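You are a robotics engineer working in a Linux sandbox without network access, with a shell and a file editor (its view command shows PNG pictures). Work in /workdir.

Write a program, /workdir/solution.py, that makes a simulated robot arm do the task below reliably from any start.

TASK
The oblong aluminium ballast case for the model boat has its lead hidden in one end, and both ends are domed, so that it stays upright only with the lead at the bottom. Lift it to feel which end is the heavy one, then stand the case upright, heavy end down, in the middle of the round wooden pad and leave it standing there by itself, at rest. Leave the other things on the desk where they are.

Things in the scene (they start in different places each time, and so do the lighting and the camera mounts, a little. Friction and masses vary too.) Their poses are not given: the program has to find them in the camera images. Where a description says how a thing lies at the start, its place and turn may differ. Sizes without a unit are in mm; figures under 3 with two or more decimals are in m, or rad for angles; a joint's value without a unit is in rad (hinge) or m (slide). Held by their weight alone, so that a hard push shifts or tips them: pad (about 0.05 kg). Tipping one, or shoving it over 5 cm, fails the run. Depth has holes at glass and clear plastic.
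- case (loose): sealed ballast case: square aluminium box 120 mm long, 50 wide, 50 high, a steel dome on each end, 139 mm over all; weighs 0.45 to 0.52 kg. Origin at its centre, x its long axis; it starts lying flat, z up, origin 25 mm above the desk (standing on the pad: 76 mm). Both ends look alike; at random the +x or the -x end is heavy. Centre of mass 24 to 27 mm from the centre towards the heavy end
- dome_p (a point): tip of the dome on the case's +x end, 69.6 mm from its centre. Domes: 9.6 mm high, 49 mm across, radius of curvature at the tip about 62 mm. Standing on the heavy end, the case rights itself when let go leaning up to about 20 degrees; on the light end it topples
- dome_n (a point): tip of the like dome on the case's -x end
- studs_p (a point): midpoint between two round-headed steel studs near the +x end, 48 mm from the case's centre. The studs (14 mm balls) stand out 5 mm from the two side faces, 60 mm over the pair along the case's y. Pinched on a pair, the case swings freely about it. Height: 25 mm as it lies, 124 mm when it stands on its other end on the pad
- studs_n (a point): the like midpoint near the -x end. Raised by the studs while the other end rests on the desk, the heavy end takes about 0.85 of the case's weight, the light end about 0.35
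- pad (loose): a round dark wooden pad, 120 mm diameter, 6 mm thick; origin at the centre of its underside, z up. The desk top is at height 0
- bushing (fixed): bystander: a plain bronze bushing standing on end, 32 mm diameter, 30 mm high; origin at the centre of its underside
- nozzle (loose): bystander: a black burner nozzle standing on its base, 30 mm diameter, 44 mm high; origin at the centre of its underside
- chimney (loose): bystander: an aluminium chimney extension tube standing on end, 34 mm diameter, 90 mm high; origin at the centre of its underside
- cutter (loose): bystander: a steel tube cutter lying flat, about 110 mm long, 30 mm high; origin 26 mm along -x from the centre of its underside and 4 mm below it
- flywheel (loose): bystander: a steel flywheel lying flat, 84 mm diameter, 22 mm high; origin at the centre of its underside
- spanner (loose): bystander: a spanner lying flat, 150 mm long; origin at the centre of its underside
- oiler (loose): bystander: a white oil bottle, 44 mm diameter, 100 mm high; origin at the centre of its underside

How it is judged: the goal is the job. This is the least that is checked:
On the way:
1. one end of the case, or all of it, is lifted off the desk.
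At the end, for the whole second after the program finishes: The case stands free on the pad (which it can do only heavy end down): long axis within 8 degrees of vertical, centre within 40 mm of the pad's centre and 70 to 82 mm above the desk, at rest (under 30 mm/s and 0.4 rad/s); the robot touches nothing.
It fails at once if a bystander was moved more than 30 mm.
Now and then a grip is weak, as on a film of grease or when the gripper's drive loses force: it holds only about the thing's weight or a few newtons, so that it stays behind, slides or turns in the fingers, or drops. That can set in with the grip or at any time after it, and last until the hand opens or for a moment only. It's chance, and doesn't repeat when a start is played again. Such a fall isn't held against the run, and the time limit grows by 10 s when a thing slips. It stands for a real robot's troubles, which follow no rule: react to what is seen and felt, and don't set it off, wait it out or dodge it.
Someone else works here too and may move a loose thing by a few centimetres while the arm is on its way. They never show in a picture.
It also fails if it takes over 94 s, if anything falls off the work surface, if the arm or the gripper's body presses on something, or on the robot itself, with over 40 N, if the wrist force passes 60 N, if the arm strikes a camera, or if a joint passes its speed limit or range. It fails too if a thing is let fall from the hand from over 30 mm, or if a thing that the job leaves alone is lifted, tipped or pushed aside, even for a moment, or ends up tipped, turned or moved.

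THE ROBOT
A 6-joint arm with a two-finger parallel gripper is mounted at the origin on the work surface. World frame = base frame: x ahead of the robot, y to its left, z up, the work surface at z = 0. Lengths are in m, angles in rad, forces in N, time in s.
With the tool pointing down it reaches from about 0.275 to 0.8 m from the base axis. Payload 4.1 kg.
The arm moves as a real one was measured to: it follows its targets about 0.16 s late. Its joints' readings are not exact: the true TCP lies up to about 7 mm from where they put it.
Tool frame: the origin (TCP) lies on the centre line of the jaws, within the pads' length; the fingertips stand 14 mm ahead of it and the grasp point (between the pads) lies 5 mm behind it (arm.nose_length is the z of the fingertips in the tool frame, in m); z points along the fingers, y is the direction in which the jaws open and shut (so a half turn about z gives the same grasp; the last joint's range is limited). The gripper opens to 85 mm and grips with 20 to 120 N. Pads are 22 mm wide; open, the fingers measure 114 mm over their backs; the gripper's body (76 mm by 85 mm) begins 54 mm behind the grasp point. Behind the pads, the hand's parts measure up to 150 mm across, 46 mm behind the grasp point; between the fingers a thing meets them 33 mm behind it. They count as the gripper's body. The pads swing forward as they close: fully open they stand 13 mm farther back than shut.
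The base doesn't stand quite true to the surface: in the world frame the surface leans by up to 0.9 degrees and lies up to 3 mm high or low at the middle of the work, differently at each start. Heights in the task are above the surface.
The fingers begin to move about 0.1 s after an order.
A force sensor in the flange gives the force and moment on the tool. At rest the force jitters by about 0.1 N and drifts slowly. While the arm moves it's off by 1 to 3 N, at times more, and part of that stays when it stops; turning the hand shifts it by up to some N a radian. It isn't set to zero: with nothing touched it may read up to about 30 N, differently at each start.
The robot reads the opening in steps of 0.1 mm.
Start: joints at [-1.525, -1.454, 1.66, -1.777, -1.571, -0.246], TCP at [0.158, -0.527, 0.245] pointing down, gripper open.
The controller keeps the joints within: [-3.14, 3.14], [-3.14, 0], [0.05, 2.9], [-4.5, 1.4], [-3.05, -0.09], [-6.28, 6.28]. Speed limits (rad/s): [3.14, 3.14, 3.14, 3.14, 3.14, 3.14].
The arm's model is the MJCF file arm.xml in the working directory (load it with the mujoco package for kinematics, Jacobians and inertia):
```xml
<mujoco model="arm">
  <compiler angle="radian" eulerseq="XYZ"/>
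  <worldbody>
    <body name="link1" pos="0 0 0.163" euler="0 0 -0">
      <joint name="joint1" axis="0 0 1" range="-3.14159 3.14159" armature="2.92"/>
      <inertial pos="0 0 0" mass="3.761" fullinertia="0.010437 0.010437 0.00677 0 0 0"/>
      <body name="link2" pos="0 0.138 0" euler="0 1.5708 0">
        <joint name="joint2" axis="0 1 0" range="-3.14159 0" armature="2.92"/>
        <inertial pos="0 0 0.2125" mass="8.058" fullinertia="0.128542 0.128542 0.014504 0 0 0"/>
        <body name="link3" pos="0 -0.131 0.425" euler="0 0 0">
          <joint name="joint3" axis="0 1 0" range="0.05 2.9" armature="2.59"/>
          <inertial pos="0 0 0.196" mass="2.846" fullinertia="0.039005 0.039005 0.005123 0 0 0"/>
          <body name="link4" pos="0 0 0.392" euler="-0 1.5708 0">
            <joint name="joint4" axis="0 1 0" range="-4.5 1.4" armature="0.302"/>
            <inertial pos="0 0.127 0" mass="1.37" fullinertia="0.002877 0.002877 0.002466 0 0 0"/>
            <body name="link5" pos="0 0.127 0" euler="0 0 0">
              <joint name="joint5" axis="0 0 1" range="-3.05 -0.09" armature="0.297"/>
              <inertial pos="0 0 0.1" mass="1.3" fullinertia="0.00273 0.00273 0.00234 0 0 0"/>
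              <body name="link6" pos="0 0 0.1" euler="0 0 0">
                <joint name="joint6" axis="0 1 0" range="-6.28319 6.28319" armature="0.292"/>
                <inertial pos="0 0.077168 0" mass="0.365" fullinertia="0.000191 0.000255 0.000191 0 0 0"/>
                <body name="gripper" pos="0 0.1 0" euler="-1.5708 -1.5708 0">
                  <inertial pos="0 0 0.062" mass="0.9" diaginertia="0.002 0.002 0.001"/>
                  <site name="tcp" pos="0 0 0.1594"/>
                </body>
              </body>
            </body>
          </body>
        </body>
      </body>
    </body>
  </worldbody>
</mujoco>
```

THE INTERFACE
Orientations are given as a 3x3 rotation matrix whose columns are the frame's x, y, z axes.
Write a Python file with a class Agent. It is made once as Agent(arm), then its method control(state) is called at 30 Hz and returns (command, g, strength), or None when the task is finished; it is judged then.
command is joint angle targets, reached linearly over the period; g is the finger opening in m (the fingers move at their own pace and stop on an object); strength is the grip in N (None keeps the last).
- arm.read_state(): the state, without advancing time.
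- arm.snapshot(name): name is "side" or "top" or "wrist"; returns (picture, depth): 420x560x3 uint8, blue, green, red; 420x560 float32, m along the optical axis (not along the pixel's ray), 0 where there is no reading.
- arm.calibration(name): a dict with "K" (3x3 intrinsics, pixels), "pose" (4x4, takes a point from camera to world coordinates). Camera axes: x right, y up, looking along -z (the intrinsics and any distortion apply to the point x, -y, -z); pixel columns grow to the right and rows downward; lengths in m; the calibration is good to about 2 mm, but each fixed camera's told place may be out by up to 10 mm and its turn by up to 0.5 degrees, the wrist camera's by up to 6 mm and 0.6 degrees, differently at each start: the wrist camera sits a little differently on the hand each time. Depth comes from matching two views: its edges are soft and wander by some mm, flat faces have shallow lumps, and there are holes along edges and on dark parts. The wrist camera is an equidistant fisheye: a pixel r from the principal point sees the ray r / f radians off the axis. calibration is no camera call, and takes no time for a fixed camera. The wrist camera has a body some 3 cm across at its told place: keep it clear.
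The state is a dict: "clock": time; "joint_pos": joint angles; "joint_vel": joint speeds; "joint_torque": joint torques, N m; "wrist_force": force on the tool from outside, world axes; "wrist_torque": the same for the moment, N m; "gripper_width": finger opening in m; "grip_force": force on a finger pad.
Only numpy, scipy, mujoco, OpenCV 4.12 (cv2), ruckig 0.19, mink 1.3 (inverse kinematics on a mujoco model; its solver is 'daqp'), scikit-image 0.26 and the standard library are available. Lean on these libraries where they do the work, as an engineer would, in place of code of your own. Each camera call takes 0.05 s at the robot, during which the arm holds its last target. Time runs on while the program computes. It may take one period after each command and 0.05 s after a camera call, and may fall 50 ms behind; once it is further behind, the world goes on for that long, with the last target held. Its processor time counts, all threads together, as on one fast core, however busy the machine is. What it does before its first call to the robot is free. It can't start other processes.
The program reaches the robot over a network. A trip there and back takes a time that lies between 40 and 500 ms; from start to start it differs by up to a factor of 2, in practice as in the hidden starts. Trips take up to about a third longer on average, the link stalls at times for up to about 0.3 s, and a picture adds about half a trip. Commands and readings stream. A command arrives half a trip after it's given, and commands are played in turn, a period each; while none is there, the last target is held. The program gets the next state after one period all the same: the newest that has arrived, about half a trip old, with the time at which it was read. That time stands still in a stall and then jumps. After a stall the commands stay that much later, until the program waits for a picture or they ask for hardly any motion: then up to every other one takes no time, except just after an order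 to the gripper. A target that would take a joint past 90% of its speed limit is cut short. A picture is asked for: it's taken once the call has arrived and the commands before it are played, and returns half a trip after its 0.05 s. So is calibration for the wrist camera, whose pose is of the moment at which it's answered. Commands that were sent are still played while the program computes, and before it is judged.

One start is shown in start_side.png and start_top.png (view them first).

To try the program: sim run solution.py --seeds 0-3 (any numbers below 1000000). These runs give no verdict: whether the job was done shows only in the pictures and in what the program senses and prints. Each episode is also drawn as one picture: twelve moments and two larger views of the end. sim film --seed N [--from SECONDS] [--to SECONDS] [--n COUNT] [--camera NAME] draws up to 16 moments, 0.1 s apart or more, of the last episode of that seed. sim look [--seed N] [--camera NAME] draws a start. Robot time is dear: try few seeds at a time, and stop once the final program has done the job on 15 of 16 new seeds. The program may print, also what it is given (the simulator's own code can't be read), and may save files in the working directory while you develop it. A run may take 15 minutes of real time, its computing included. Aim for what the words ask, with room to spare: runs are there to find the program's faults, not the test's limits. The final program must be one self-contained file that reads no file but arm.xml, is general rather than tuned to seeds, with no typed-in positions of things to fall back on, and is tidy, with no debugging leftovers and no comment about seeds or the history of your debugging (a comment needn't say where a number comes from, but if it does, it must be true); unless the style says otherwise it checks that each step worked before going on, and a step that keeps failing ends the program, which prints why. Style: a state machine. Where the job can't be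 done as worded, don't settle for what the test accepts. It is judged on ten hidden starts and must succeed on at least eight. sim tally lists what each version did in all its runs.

View /workdir/start_side.png

View /workdir/start_top.png

```bash
cd /workdir; ls -la; sim --help; sim run --help; sim film --help; sim look --help; nproc; python -V
```

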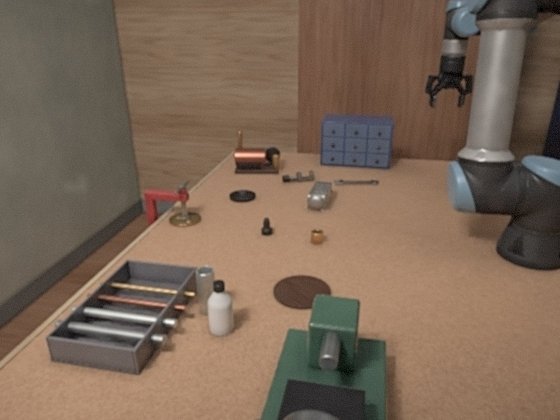

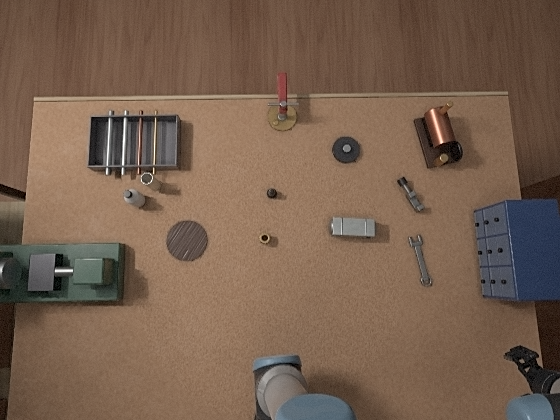

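```text
total 664
drwxr-xr-x  3 agent agent   4096 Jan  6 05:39 .
drwxr-xr-x 23 root  root    4096 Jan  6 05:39 ..
-rw-r--r--  1 agent agent   1908 Jan  1  1970 arm.xml
drwxr-xr-x  2 agent agent   4096 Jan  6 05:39 pics
-rw-r--r--  1 agent agent 321776 Jan  1  1970 start_side.png
-rw-r--r--  1 agent agent 339927 Jan  1  1970 start_top.png
usage: sim [-h] {run,look,film,tally} ...

positional arguments:
  {run,look,film,tally}

options:
  -h, --help            show this help message and exit
usage: sim run [-h] [--seeds SEEDS] [--film] program

positional arguments:
  program

options:
  -h, --help     show this help message and exit
  --seeds SEEDS
  --film
usage: sim film [-h] [--seed SEED] [--from START] [--to STOP] [--n N]
                [--camera CAMERA]

options:
  -h, --help       show this help message and exit
  --seed SEED
  --from START
  --to STOP
  --n N
  --camera CAMERA
usage: sim look [-h] [--seed SEED] [--camera CAMERA]

options:
  -h, --help       show this help message and exit
  --seed SEED
  --camera CAMERA
4
Python 3.13.15
```

```bash
cd /workdir; for s in 1 2 3 4 5 6; do sim look --seed $s --camera top; done; sim look --seed 1 --camera wrist; ls pics
```

```text
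picture: /workdir/pics/look_1.png
picture: /workdir/pics/look_2.png
picture: /workdir/pics/look_3.png
picture: /workdir/pics/look_4.png
picture: /workdir/pics/look_5.png
picture: /workdir/pics/look_6.png
picture: /workdir/pics/look_7.png
look_1.png
look_2.png
look_3.png
look_4.png
look_5.png
look_6.png
look_7.png
```

```bash
cd /workdir; python -c "
import cv2,numpy as np
I=[cv2.imread(f'pics/look_{i}.png') for i in range(1,7)]
print([i.shape for i in I])
cv2.imwrite('m.png',np.vstack([np.hstack(I[:3]),np.hstack(I[3:])]))"
```

View /workdir/m.png

View /workdir/pics/look_7.png

```text
[(420, 560, 3), (420, 560, 3), (420, 560, 3), (420, 560, 3), (420, 560, 3), (420, 560, 3)]
```

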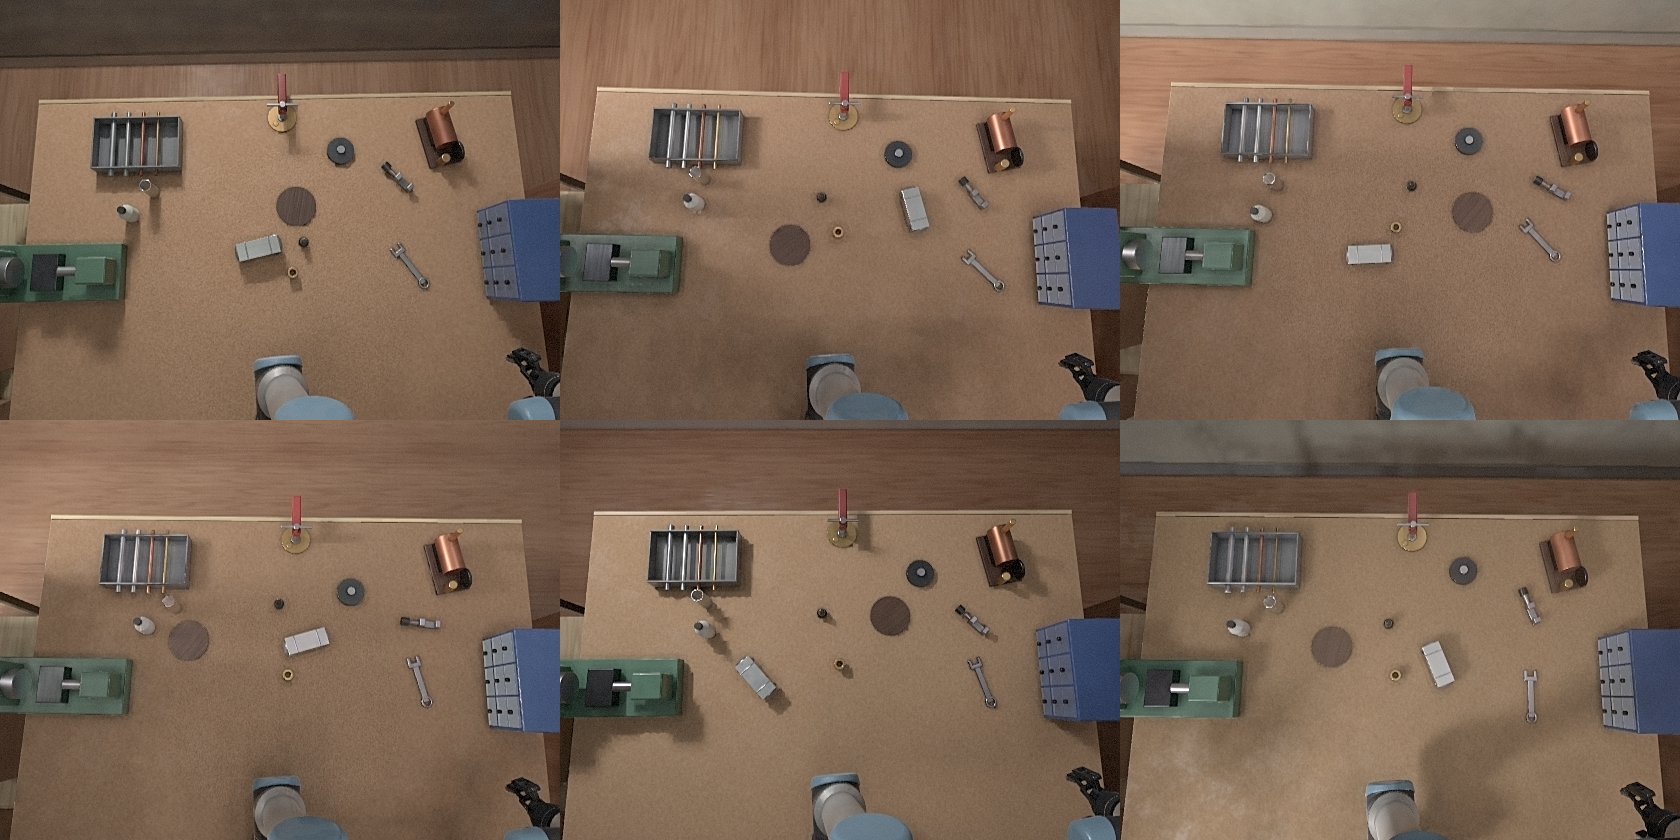

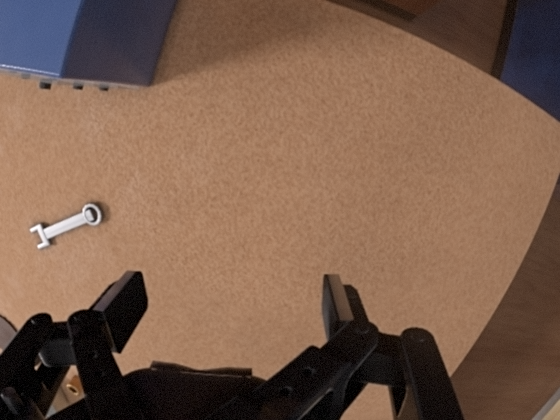

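```bash
cd /workdir; mkdir -p dev data; cat > dev/grab.py <<'E'
import numpy as np, pickle, time, os
class Agent:
    def __init__(s, arm): s.arm=arm
    def control(s, st):
        d={'st':st}
        for n in ('top','side','wrist'):
            d[n]=(s.arm.snapshot(n), s.arm.calibration(n))
            print(n, s.arm.read_state()['clock'])
        k=len([f for f in os.listdir('data') if f.startswith('g')])
        pickle.dump(d,open(f'data/g{time.time():.3f}.pkl','wb'))
        print(st, s.arm.nose_length, [a for a in dir(s.arm) if a[0]!='_'])
        for n in ('top','side','wrist'): print(d[n][1])
        return None
E
sim run dev/grab.py --seeds 0-3; ls data
```

```text
seed 0: ran (1.83 s)
  peaks (forces smoothed over 0.04 s; joint_speed as a share of its limit): {'wrist_N': 0.02, 'joint_speed': 0.0}
  printed:
    top 0.1083
    side 0.2583
    wrist 0.5
    {'clock': 0.0, 'joint_pos': array([-1.525104, -1.4535  ,  1.660008, -1.777296, -1.5708  , -0.246108]), 'joint_vel': array([ 0.00087149, -0.00079293, -0.00206747, -0.00062953, -0.001934  ,
            0.00028147]), 'joint_torque': array([-1.01989856e-01, -2.76473356e+01, -2.27105042e+01, -2.56623938e+00,
           -2.90048943e-03,  1.47534241e-02]), 'wrist_force': array([  6.03341375,  11.0508024 , -18.47530072]), 'wrist_torque': array([ 0.37090372, -0.02703925,  0.10608884]), 'grip_force': 0.0, 'gripper_width': 0.085384} 0.014 ['IKError', 'calibration', 'nose_length', 'read_state', 'snapshot']
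    {'K': array([[404.48142353,   0.        , 276.47925862],
           [  0.        , 404.48142353, 206.22532284],
           [  0.        ,   0.        ,   1.        ]]), 'pose': array([[-0.0101464 ,  0.98481877, -0.1732889 ,  0.39814938],
           [-0.99992497, -0.01118206, -0.00500123, -0.00921561],
           [-0.00686303,  0.17322515,  0.98485834,  1.17662053],
           [ 0.        ,  0.        ,  0.        ,  1.        ]])}
    {'K': array([[450.43453562,   0.        , 280.6321994 ],
           [  0.        , 450.43453562, 213.06865968],
           [  0.        ,   0.        ,   1.        ]]), 'pose': array([[-0.97416763,  0.10791567, -0.19837247,  0.36847357],
           [-0.22503525, -0.39044408,  0.89269959,  1.02445991],
           [ 0.01888291,  0.91427984,  0.40464281,  0.50739338],
           [ 0.        ,  0.        ,  0.        ,  1.        ]])}
    {'K': array([[325.1922621 ,   0.        , 282.96558835],
           [  0.        , 325.1922621 , 209.71847786],
           [  0.        ,   0.        ,   1.        ]]), 'pose': array([[-9.57777487e-01,  2.73767872e-01,  8.78261741e-02,
             1.61716176e-01],
           [-2.87510293e-01, -9.12357938e-01, -2.91446091e-01,
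            -6.06177847e-01],
           [ 3.40330850e-04, -3.04391434e-01,  9.52546975e-01,
             3.74284019e-01],
           [ 0.00000000e+00,  0.00000000e+00,  0.00000000e+00,
             1.00000000e+00]])}
seed 1: ran (1.74 s)
  peaks (forces smoothed over 0.04 s; joint_speed as a share of its limit): {'wrist_N': 0.03, 'joint_speed': 0.0}
  printed:
    top 0.1083
    side 0.2333
    wrist 0.4167
    {'clock': 0.0, 'joint_pos': array([-1.525104, -1.4535  ,  1.659996, -1.777296, -1.5708  , -0.246096]), 'joint_vel': array([-8.55911985e-04,  7.52171874e-05, -1.76730115e-03,  1.40289834e-04,
            1.32071168e-03,  1.86187177e-03]), 'joint_torque': array([  0.39664835, -28.02536934, -22.64189283,  -2.54677534,
             0.05782067,   0.03424642]), 'wrist_force': array([  1.49496189, -10.92392858,  -4.77459841]), 'wrist_torque': array([0.0341708 , 0.00090524, 0.02570908]), 'grip_force': 0.0, 'gripper_width': 0.085384} 0.014 ['IKError', 'calibration', 'nose_length', 'read_state', 'snapshot']
    {'K': array([[404.48142353,   0.        , 276.47925862],
           [  0.        , 404.48142353, 206.22532284],
           [  0.        ,   0.        ,   1.        ]]), 'pose': array([[-0.01979877,  0.98524582, -0.16999615,  0.39021564],
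           [-0.99978628, -0.020522  , -0.00249816,  0.0136717 ],
           [-0.00594996,  0.16991036,  0.98544156,  1.19429035],
           [ 0.        ,  0.        ,  0.        ,  1.        ]])}
    {'K': array([[450.43453562,   0.        , 280.6321994 ],
           [  0.        , 450.43453562, 213.06865968],
           [  0.        ,   0.        ,   1.        ]]), 'pose': array([[-0.97916688,  0.07648146, -0.18810317,  0.37438211],
           [-0.20295806, -0.39756321,  0.8948472 ,  1.04299448],
           [-0.00634368,  0.9143818 ,  0.40480326,  0.51275546],
           [ 0.        ,  0.        ,  0.        ,  1.        ]])}
    {'K': array([[325.1922621 ,   0.        , 282.96558835],
           [  0.        , 325.1922621 , 209.71847786],
           [  0.        ,   0.        ,   1.        ]]), 'pose': array([[-9.57777499e-01,  2.73767810e-01,  8.78262432e-02,
             1.61714285e-01],
           [-2.87510255e-01, -9.12357936e-01, -2.91446135e-01,
            -6.06178659e-01],
           [ 3.40400046e-04, -3.04391496e-01,  9.52546955e-01,
             3.74291987e-01],
           [ 0.00000000e+00,  0.00000000e+00,  0.00000000e+00,
             1.00000000e+00]])}
seed 2: ran (1.82 s)
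  peaks (forces smoothed over 0.04 s; joint_speed as a share of its limit): {'wrist_N': 0.02, 'joint_speed': 0.0}
  printed:
    top 0.2083
    side 0.3333
    wrist 0.5
    {'clock': 0.0, 'joint_pos': array([-1.525092, -1.4535  ,  1.659996, -1.777296, -1.5708  , -0.246096]), 'joint_vel': array([-0.0007904 , -0.00109002,  0.00074692,  0.00059338,  0.00064061,
           -0.00138922]), 'joint_torque': array([-2.17109928e-01, -2.76534069e+01, -2.27228183e+01, -2.57011880e+00,
           -4.67333599e-03, -2.64388315e-02]), 'wrist_force': array([ -0.45597899,  -3.84297135, -15.95849411]), 'wrist_torque': array([ 0.08154232, -0.24158152,  0.05739455]), 'grip_force': 0.0, 'gripper_width': 0.085384} 0.014 ['IKError', 'calibration', 'nose_length', 'read_state', 'snapshot']
    {'K': array([[404.48142353,   0.        , 276.47925862],
           [  0.        , 404.48142353, 206.22532284],
           [  0.        ,   0.        ,   1.        ]]), 'pose': array([[ 0.01369115,  0.98321844, -0.18191773,  0.3871585 ],
           [-0.99977424,  0.01641736,  0.01348847,  0.01523279],
           [ 0.01624872,  0.18169198,  0.98322124,  1.20068003],
           [ 0.        ,  0.        ,  0.        ,  1.        ]])}
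    {'K': array([[450.43453562,   0.        , 280.6321994 ],
           [  0.        , 450.43453562, 213.06865968],
           [  0.        ,   0.        ,   1.        ]]), 'pose': array([[-0.97327988,  0.09368305, -0.20964199,  0.36398926],
           [-0.22959243, -0.41169454,  0.88192682,  1.04336947],
           [-0.00368686,  0.90649384,  0.42220294,  0.54314251],
           [ 0.        ,  0.        ,  0.        ,  1.        ]])}
    {'K': array([[325.1922621 ,   0.        , 282.96558835],
           [  0.        , 325.1922621 , 209.71847786],
           [  0.        ,   0.        ,   1.        ]]), 'pose': array([[-9.57777410e-01,  2.73768125e-01,  8.78262282e-02,
             1.61704118e-01],
           [-2.87510551e-01, -9.12357854e-01, -2.91446101e-01,
            -6.06172754e-01],
           [ 3.40296477e-04, -3.04391459e-01,  9.52546967e-01,
             3.74304397e-01],
           [ 0.00000000e+00,  0.00000000e+00,  0.00000000e+00,
             1.00000000e+00]])}
seed 3: ran (1.79 s)
  peaks (forces smoothed over 0.04 s; joint_speed as a share of its limit): {'wrist_N': 0.03, 'joint_speed': 0.0}
  printed:
    top 0.1167
    side 0.2583
    wrist 0.4667
    {'clock': 0.0, 'joint_pos': array([-1.525104, -1.4535  ,  1.659996, -1.777296, -1.5708  , -0.246096]), 'joint_vel': array([-0.00135854,  0.0006274 ,  0.00039857,  0.00105013, -0.00053755,
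           -0.00080026]), 'joint_torque': array([-4.73115914e-01, -2.79677296e+01, -2.26898747e+01, -2.51765574e+00,
           -6.68718395e-03, -5.18935454e-03]), 'wrist_force': array([5.33426983, 0.24616702, 1.02086597]), 'wrist_torque': array([-0.01369065, -0.06774252,  0.0504217 ]), 'grip_force': 0.0, 'gripper_width': 0.085384} 0.014 ['IKError', 'calibration', 'nose_length', 'read_state', 'snapshot']
    {'K': array([[404.48142353,   0.        , 276.47925862],
           [  0.        , 404.48142353, 206.22532284],
           [  0.        ,   0.        ,   1.        ]]), 'pose': array([[ 0.02342318,  0.98646135, -0.16231251,  0.38504074],
           [-0.99968959,  0.0217328 , -0.01218235,  0.00600648],
           [-0.00848991,  0.16254748,  0.9866642 ,  1.19650323],
           [ 0.        ,  0.        ,  0.        ,  1.        ]])}
    {'K': array([[450.43453562,   0.        , 280.6321994 ],
           [  0.        , 450.43453562, 213.06865968],
           [  0.        ,   0.        ,   1.        ]]), 'pose': array([[-0.97607941,  0.07451888, -0.20424478,  0.34039196],
           [-0.21732604, -0.36118636,  0.9068152 ,  1.05420121],
           [-0.00619557,  0.92951135,  0.36874146,  0.49730378],
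           [ 0.        ,  0.        ,  0.        ,  1.        ]])}
    {'K': array([[325.1922621 ,   0.        , 282.96558835],
           [  0.        , 325.1922621 , 209.71847786],
           [  0.        ,   0.        ,   1.        ]]), 'pose': array([[-9.57777488e-01,  2.73767873e-01,  8.78261680e-02,
             1.61712016e-01],
           [-2.87510293e-01, -9.12357984e-01, -2.91445948e-01,
            -6.06175295e-01],
           [ 3.40368272e-04, -3.04391295e-01,  9.52547019e-01,
             3.74288747e-01],
           [ 0.00000000e+00,  0.00000000e+00,  0.00000000e+00,
             1.00000000e+00]])}
4 run
g1799214060.317.pkl
g1799214060.342.pkl
g1799214060.418.pkl
g1799214060.713.pkl
```

```bash
cd /workdir; cat > dev/v1.py <<'E'
import numpy as np, pickle, glob, cv2, mujoco
def cloud(dep,cal,fish=False):
    K=cal['K'];T=cal['pose']
    v,u=np.mgrid[:420,:560]
    x=(u-K[0,2])/K[0,0];y=(v-K[1,2])/K[1,1]
    if fish:
        r=np.hypot(x,y)+1e-9;s=np.tan(np.minimum(r,1.5))/r;x=x*s;y=y*s
    P=np.stack([x*dep,-y*dep,-dep],-1)
    return P@T[:3,:3].T+T[:3,3]
rows=[]
m=mujoco.MjModel.from_xml_path('arm.xml');D=mujoco.MjData(m)
for f in sorted(glob.glob('data/g*')):
    d=pickle.load(open(f,'rb'))
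    r=[]
    (im,dep),cal=d['top']
    P=cloud(dep,cal)
    h=cv2.applyColorMap(np.clip((P[...,2]+.02)/.1*255,0,255).astype('u1'),cv2.COLORMAP_JET);h[dep==0]=0
    r+=[cv2.resize(a[100:330,100:460],None,fx=1.826,fy=1.826)[:420] for a in (im,h)]
    (im,dep),cal=d['wrist']
    P=cloud(dep,cal,True)
    h=cv2.applyColorMap(np.clip((P[...,2]+.02)/.1*255,0,255).astype('u1'),cv2.COLORMAP_JET);h[dep==0]=0
    r.append(h)
    rows.append(np.hstack(r))
    D.qpos[:]=d['st']['joint_pos'];mujoco.mj_kinematics(m,D)
    T=np.eye(4);T[:3,:3]=D.site_xmat[0].reshape(3,3);T[:3,3]=D.site_xpos[0]
    print(np.round(np.linalg.inv(T)@cal['pose'],4), dep[dep>0].min())
print(T)
cv2.imwrite('m.png',np.vstack(rows))
E
python dev/v1.py
```

View /workdir/m.png

```text
[[-2.000e-04  9.525e-01  3.044e-01  7.710e-02]
 [ 1.000e+00  3.000e-04 -3.000e-04  1.950e-02]
 [-3.000e-04  3.044e-01 -9.525e-01 -1.290e-01]
 [ 0.000e+00  0.000e+00  0.000e+00  1.000e+00]] 0.0501307
[[-2.000e-04  9.525e-01  3.044e-01  7.710e-02]
 [ 1.000e+00  3.000e-04 -3.000e-04  1.950e-02]
 [-3.000e-04  3.044e-01 -9.525e-01 -1.290e-01]
 [ 0.000e+00  0.000e+00  0.000e+00  1.000e+00]] 0.051267177
[[-2.000e-04  9.525e-01  3.044e-01  7.710e-02]
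 [ 1.000e+00  3.000e-04 -3.000e-04  1.950e-02]
 [-3.000e-04  3.044e-01 -9.525e-01 -1.290e-01]
 [ 0.000e+00  0.000e+00  0.000e+00  1.000e+00]] 0.052087706
[[-2.000e-04  9.526e-01  3.044e-01  7.710e-02]
 [ 1.000e+00  3.000e-04 -3.000e-04  1.950e-02]
 [-3.000e-04  3.044e-01 -9.526e-01 -1.290e-01]
 [ 0.000e+00  0.000e+00  0.000e+00  1.000e+00]] 0.050888285
[[ 2.87680431e-01 -9.57726459e-01 -7.90319309e-06  1.58222667e-01]
 [-9.57726459e-01 -2.87680431e-01  1.44323587e-05 -5.26727878e-01]
 [-1.60958457e-05  3.41718997e-06 -1.00000000e+00  2.45299531e-01]
 [ 0.00000000e+00  0.00000000e+00  0.00000000e+00  1.00000000e+00]]
```

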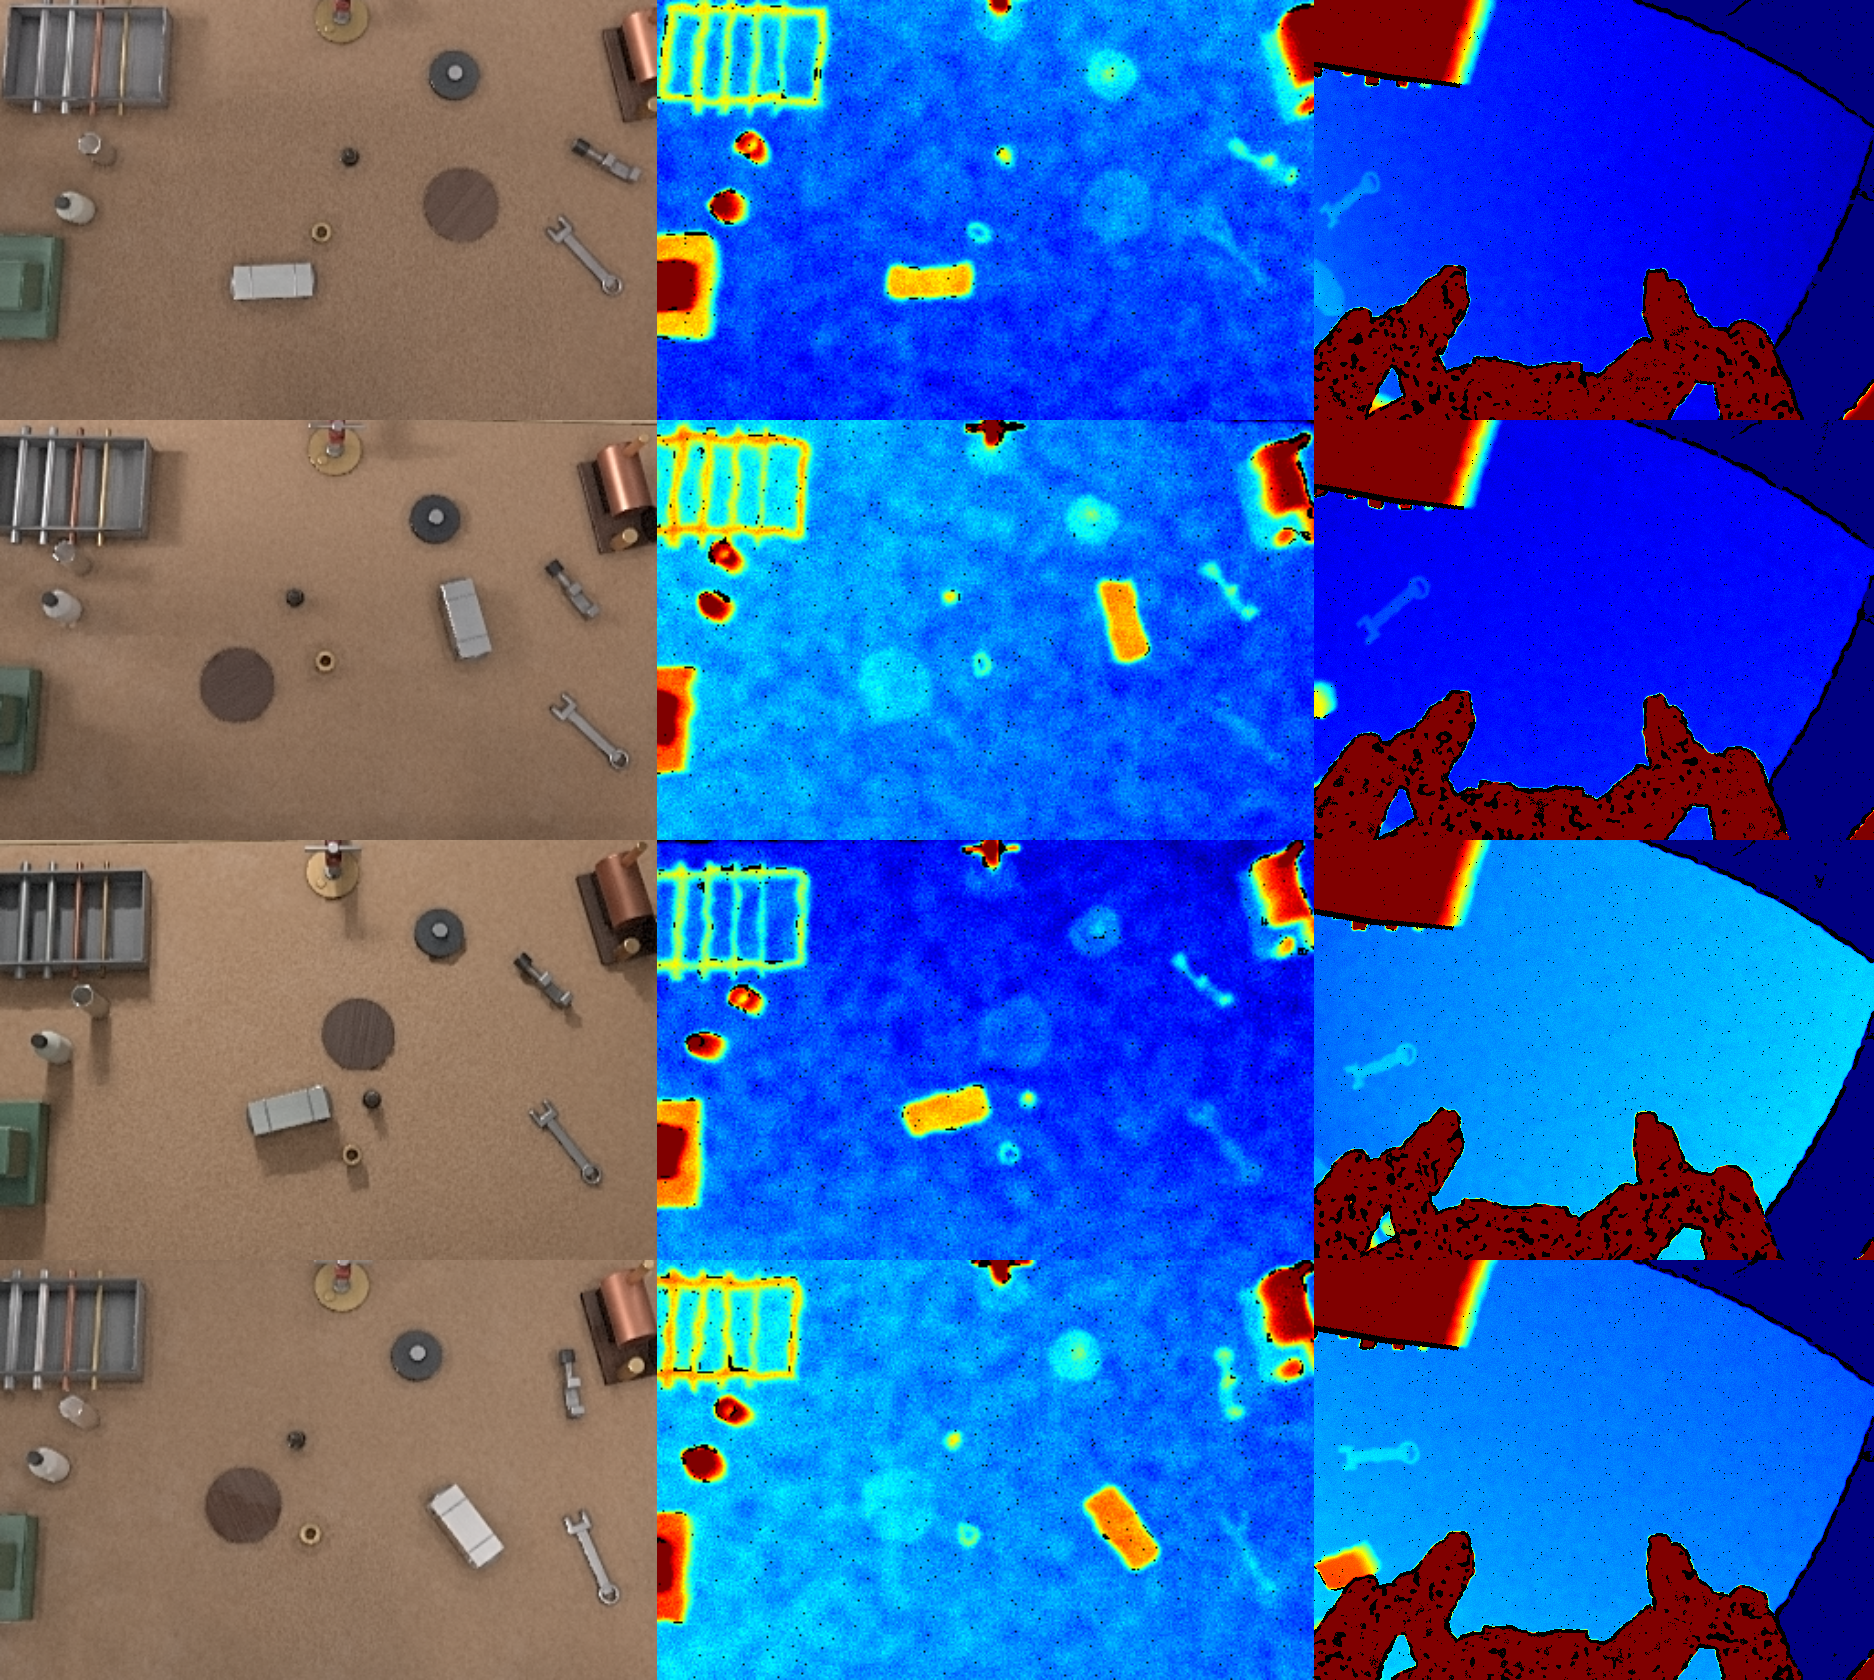

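```bash
cd /workdir; cat > dev/v2.py <<'E'
exec(open('dev/v1.py').read().split('rows=[]')[0])
m=mujoco.MjModel.from_xml_path('arm.xml');D=mujoco.MjData(m)
rows=[]
for f in sorted(glob.glob('data/g*')):
    d=pickle.load(open(f,'rb'))
    (im,dep),cal=d['wrist']
    D.qpos[:]=d['st']['joint_pos'];mujoco.mj_kinematics(m,D)
    T=np.eye(4);T[:3,:3]=D.site_xmat[0].reshape(3,3);T[:3,3]=D.site_xpos[0]
    P=cloud(dep,dict(K=cal['K'],pose=np.linalg.inv(T)@cal['pose']),True)
    ok=(dep>0)&(P[...,2]<0.03)&(P[...,2]>-0.06)&(abs(P[...,1])<.08)&(abs(P[...,0])<.04)
    p=P[ok]
    a=np.full((400,640,3),255,'u1');b=np.full((400,640,3),255,'u1');c=np.full((400,400,3),255,'u1')
    for I in (a,b,c):
        I[::40]=200;I[:,::40]=200
    for q in p:
        a[int(240+q[2]*4000),int(320+q[1]*4000)]=(0,0,0)
        if q[2]>-0.03:b[int(200-q[0]*4000),int(320+q[1]*4000)]=(0,0,0)
        if q[2]>-0.06:c[int(240+q[2]*4000),int(200+q[0]*4000)]=(255,0,0) if q[1]>0 else (0,0,255)
    rows.append(np.hstack([a,b,c,cv2.resize((im[240:400,80:400]/255.)**.6*255,(500,400)).astype('u1')]))
cv2.imwrite('m.png',np.vstack(rows))
E
python dev/v2.py
```

View /workdir/m.png

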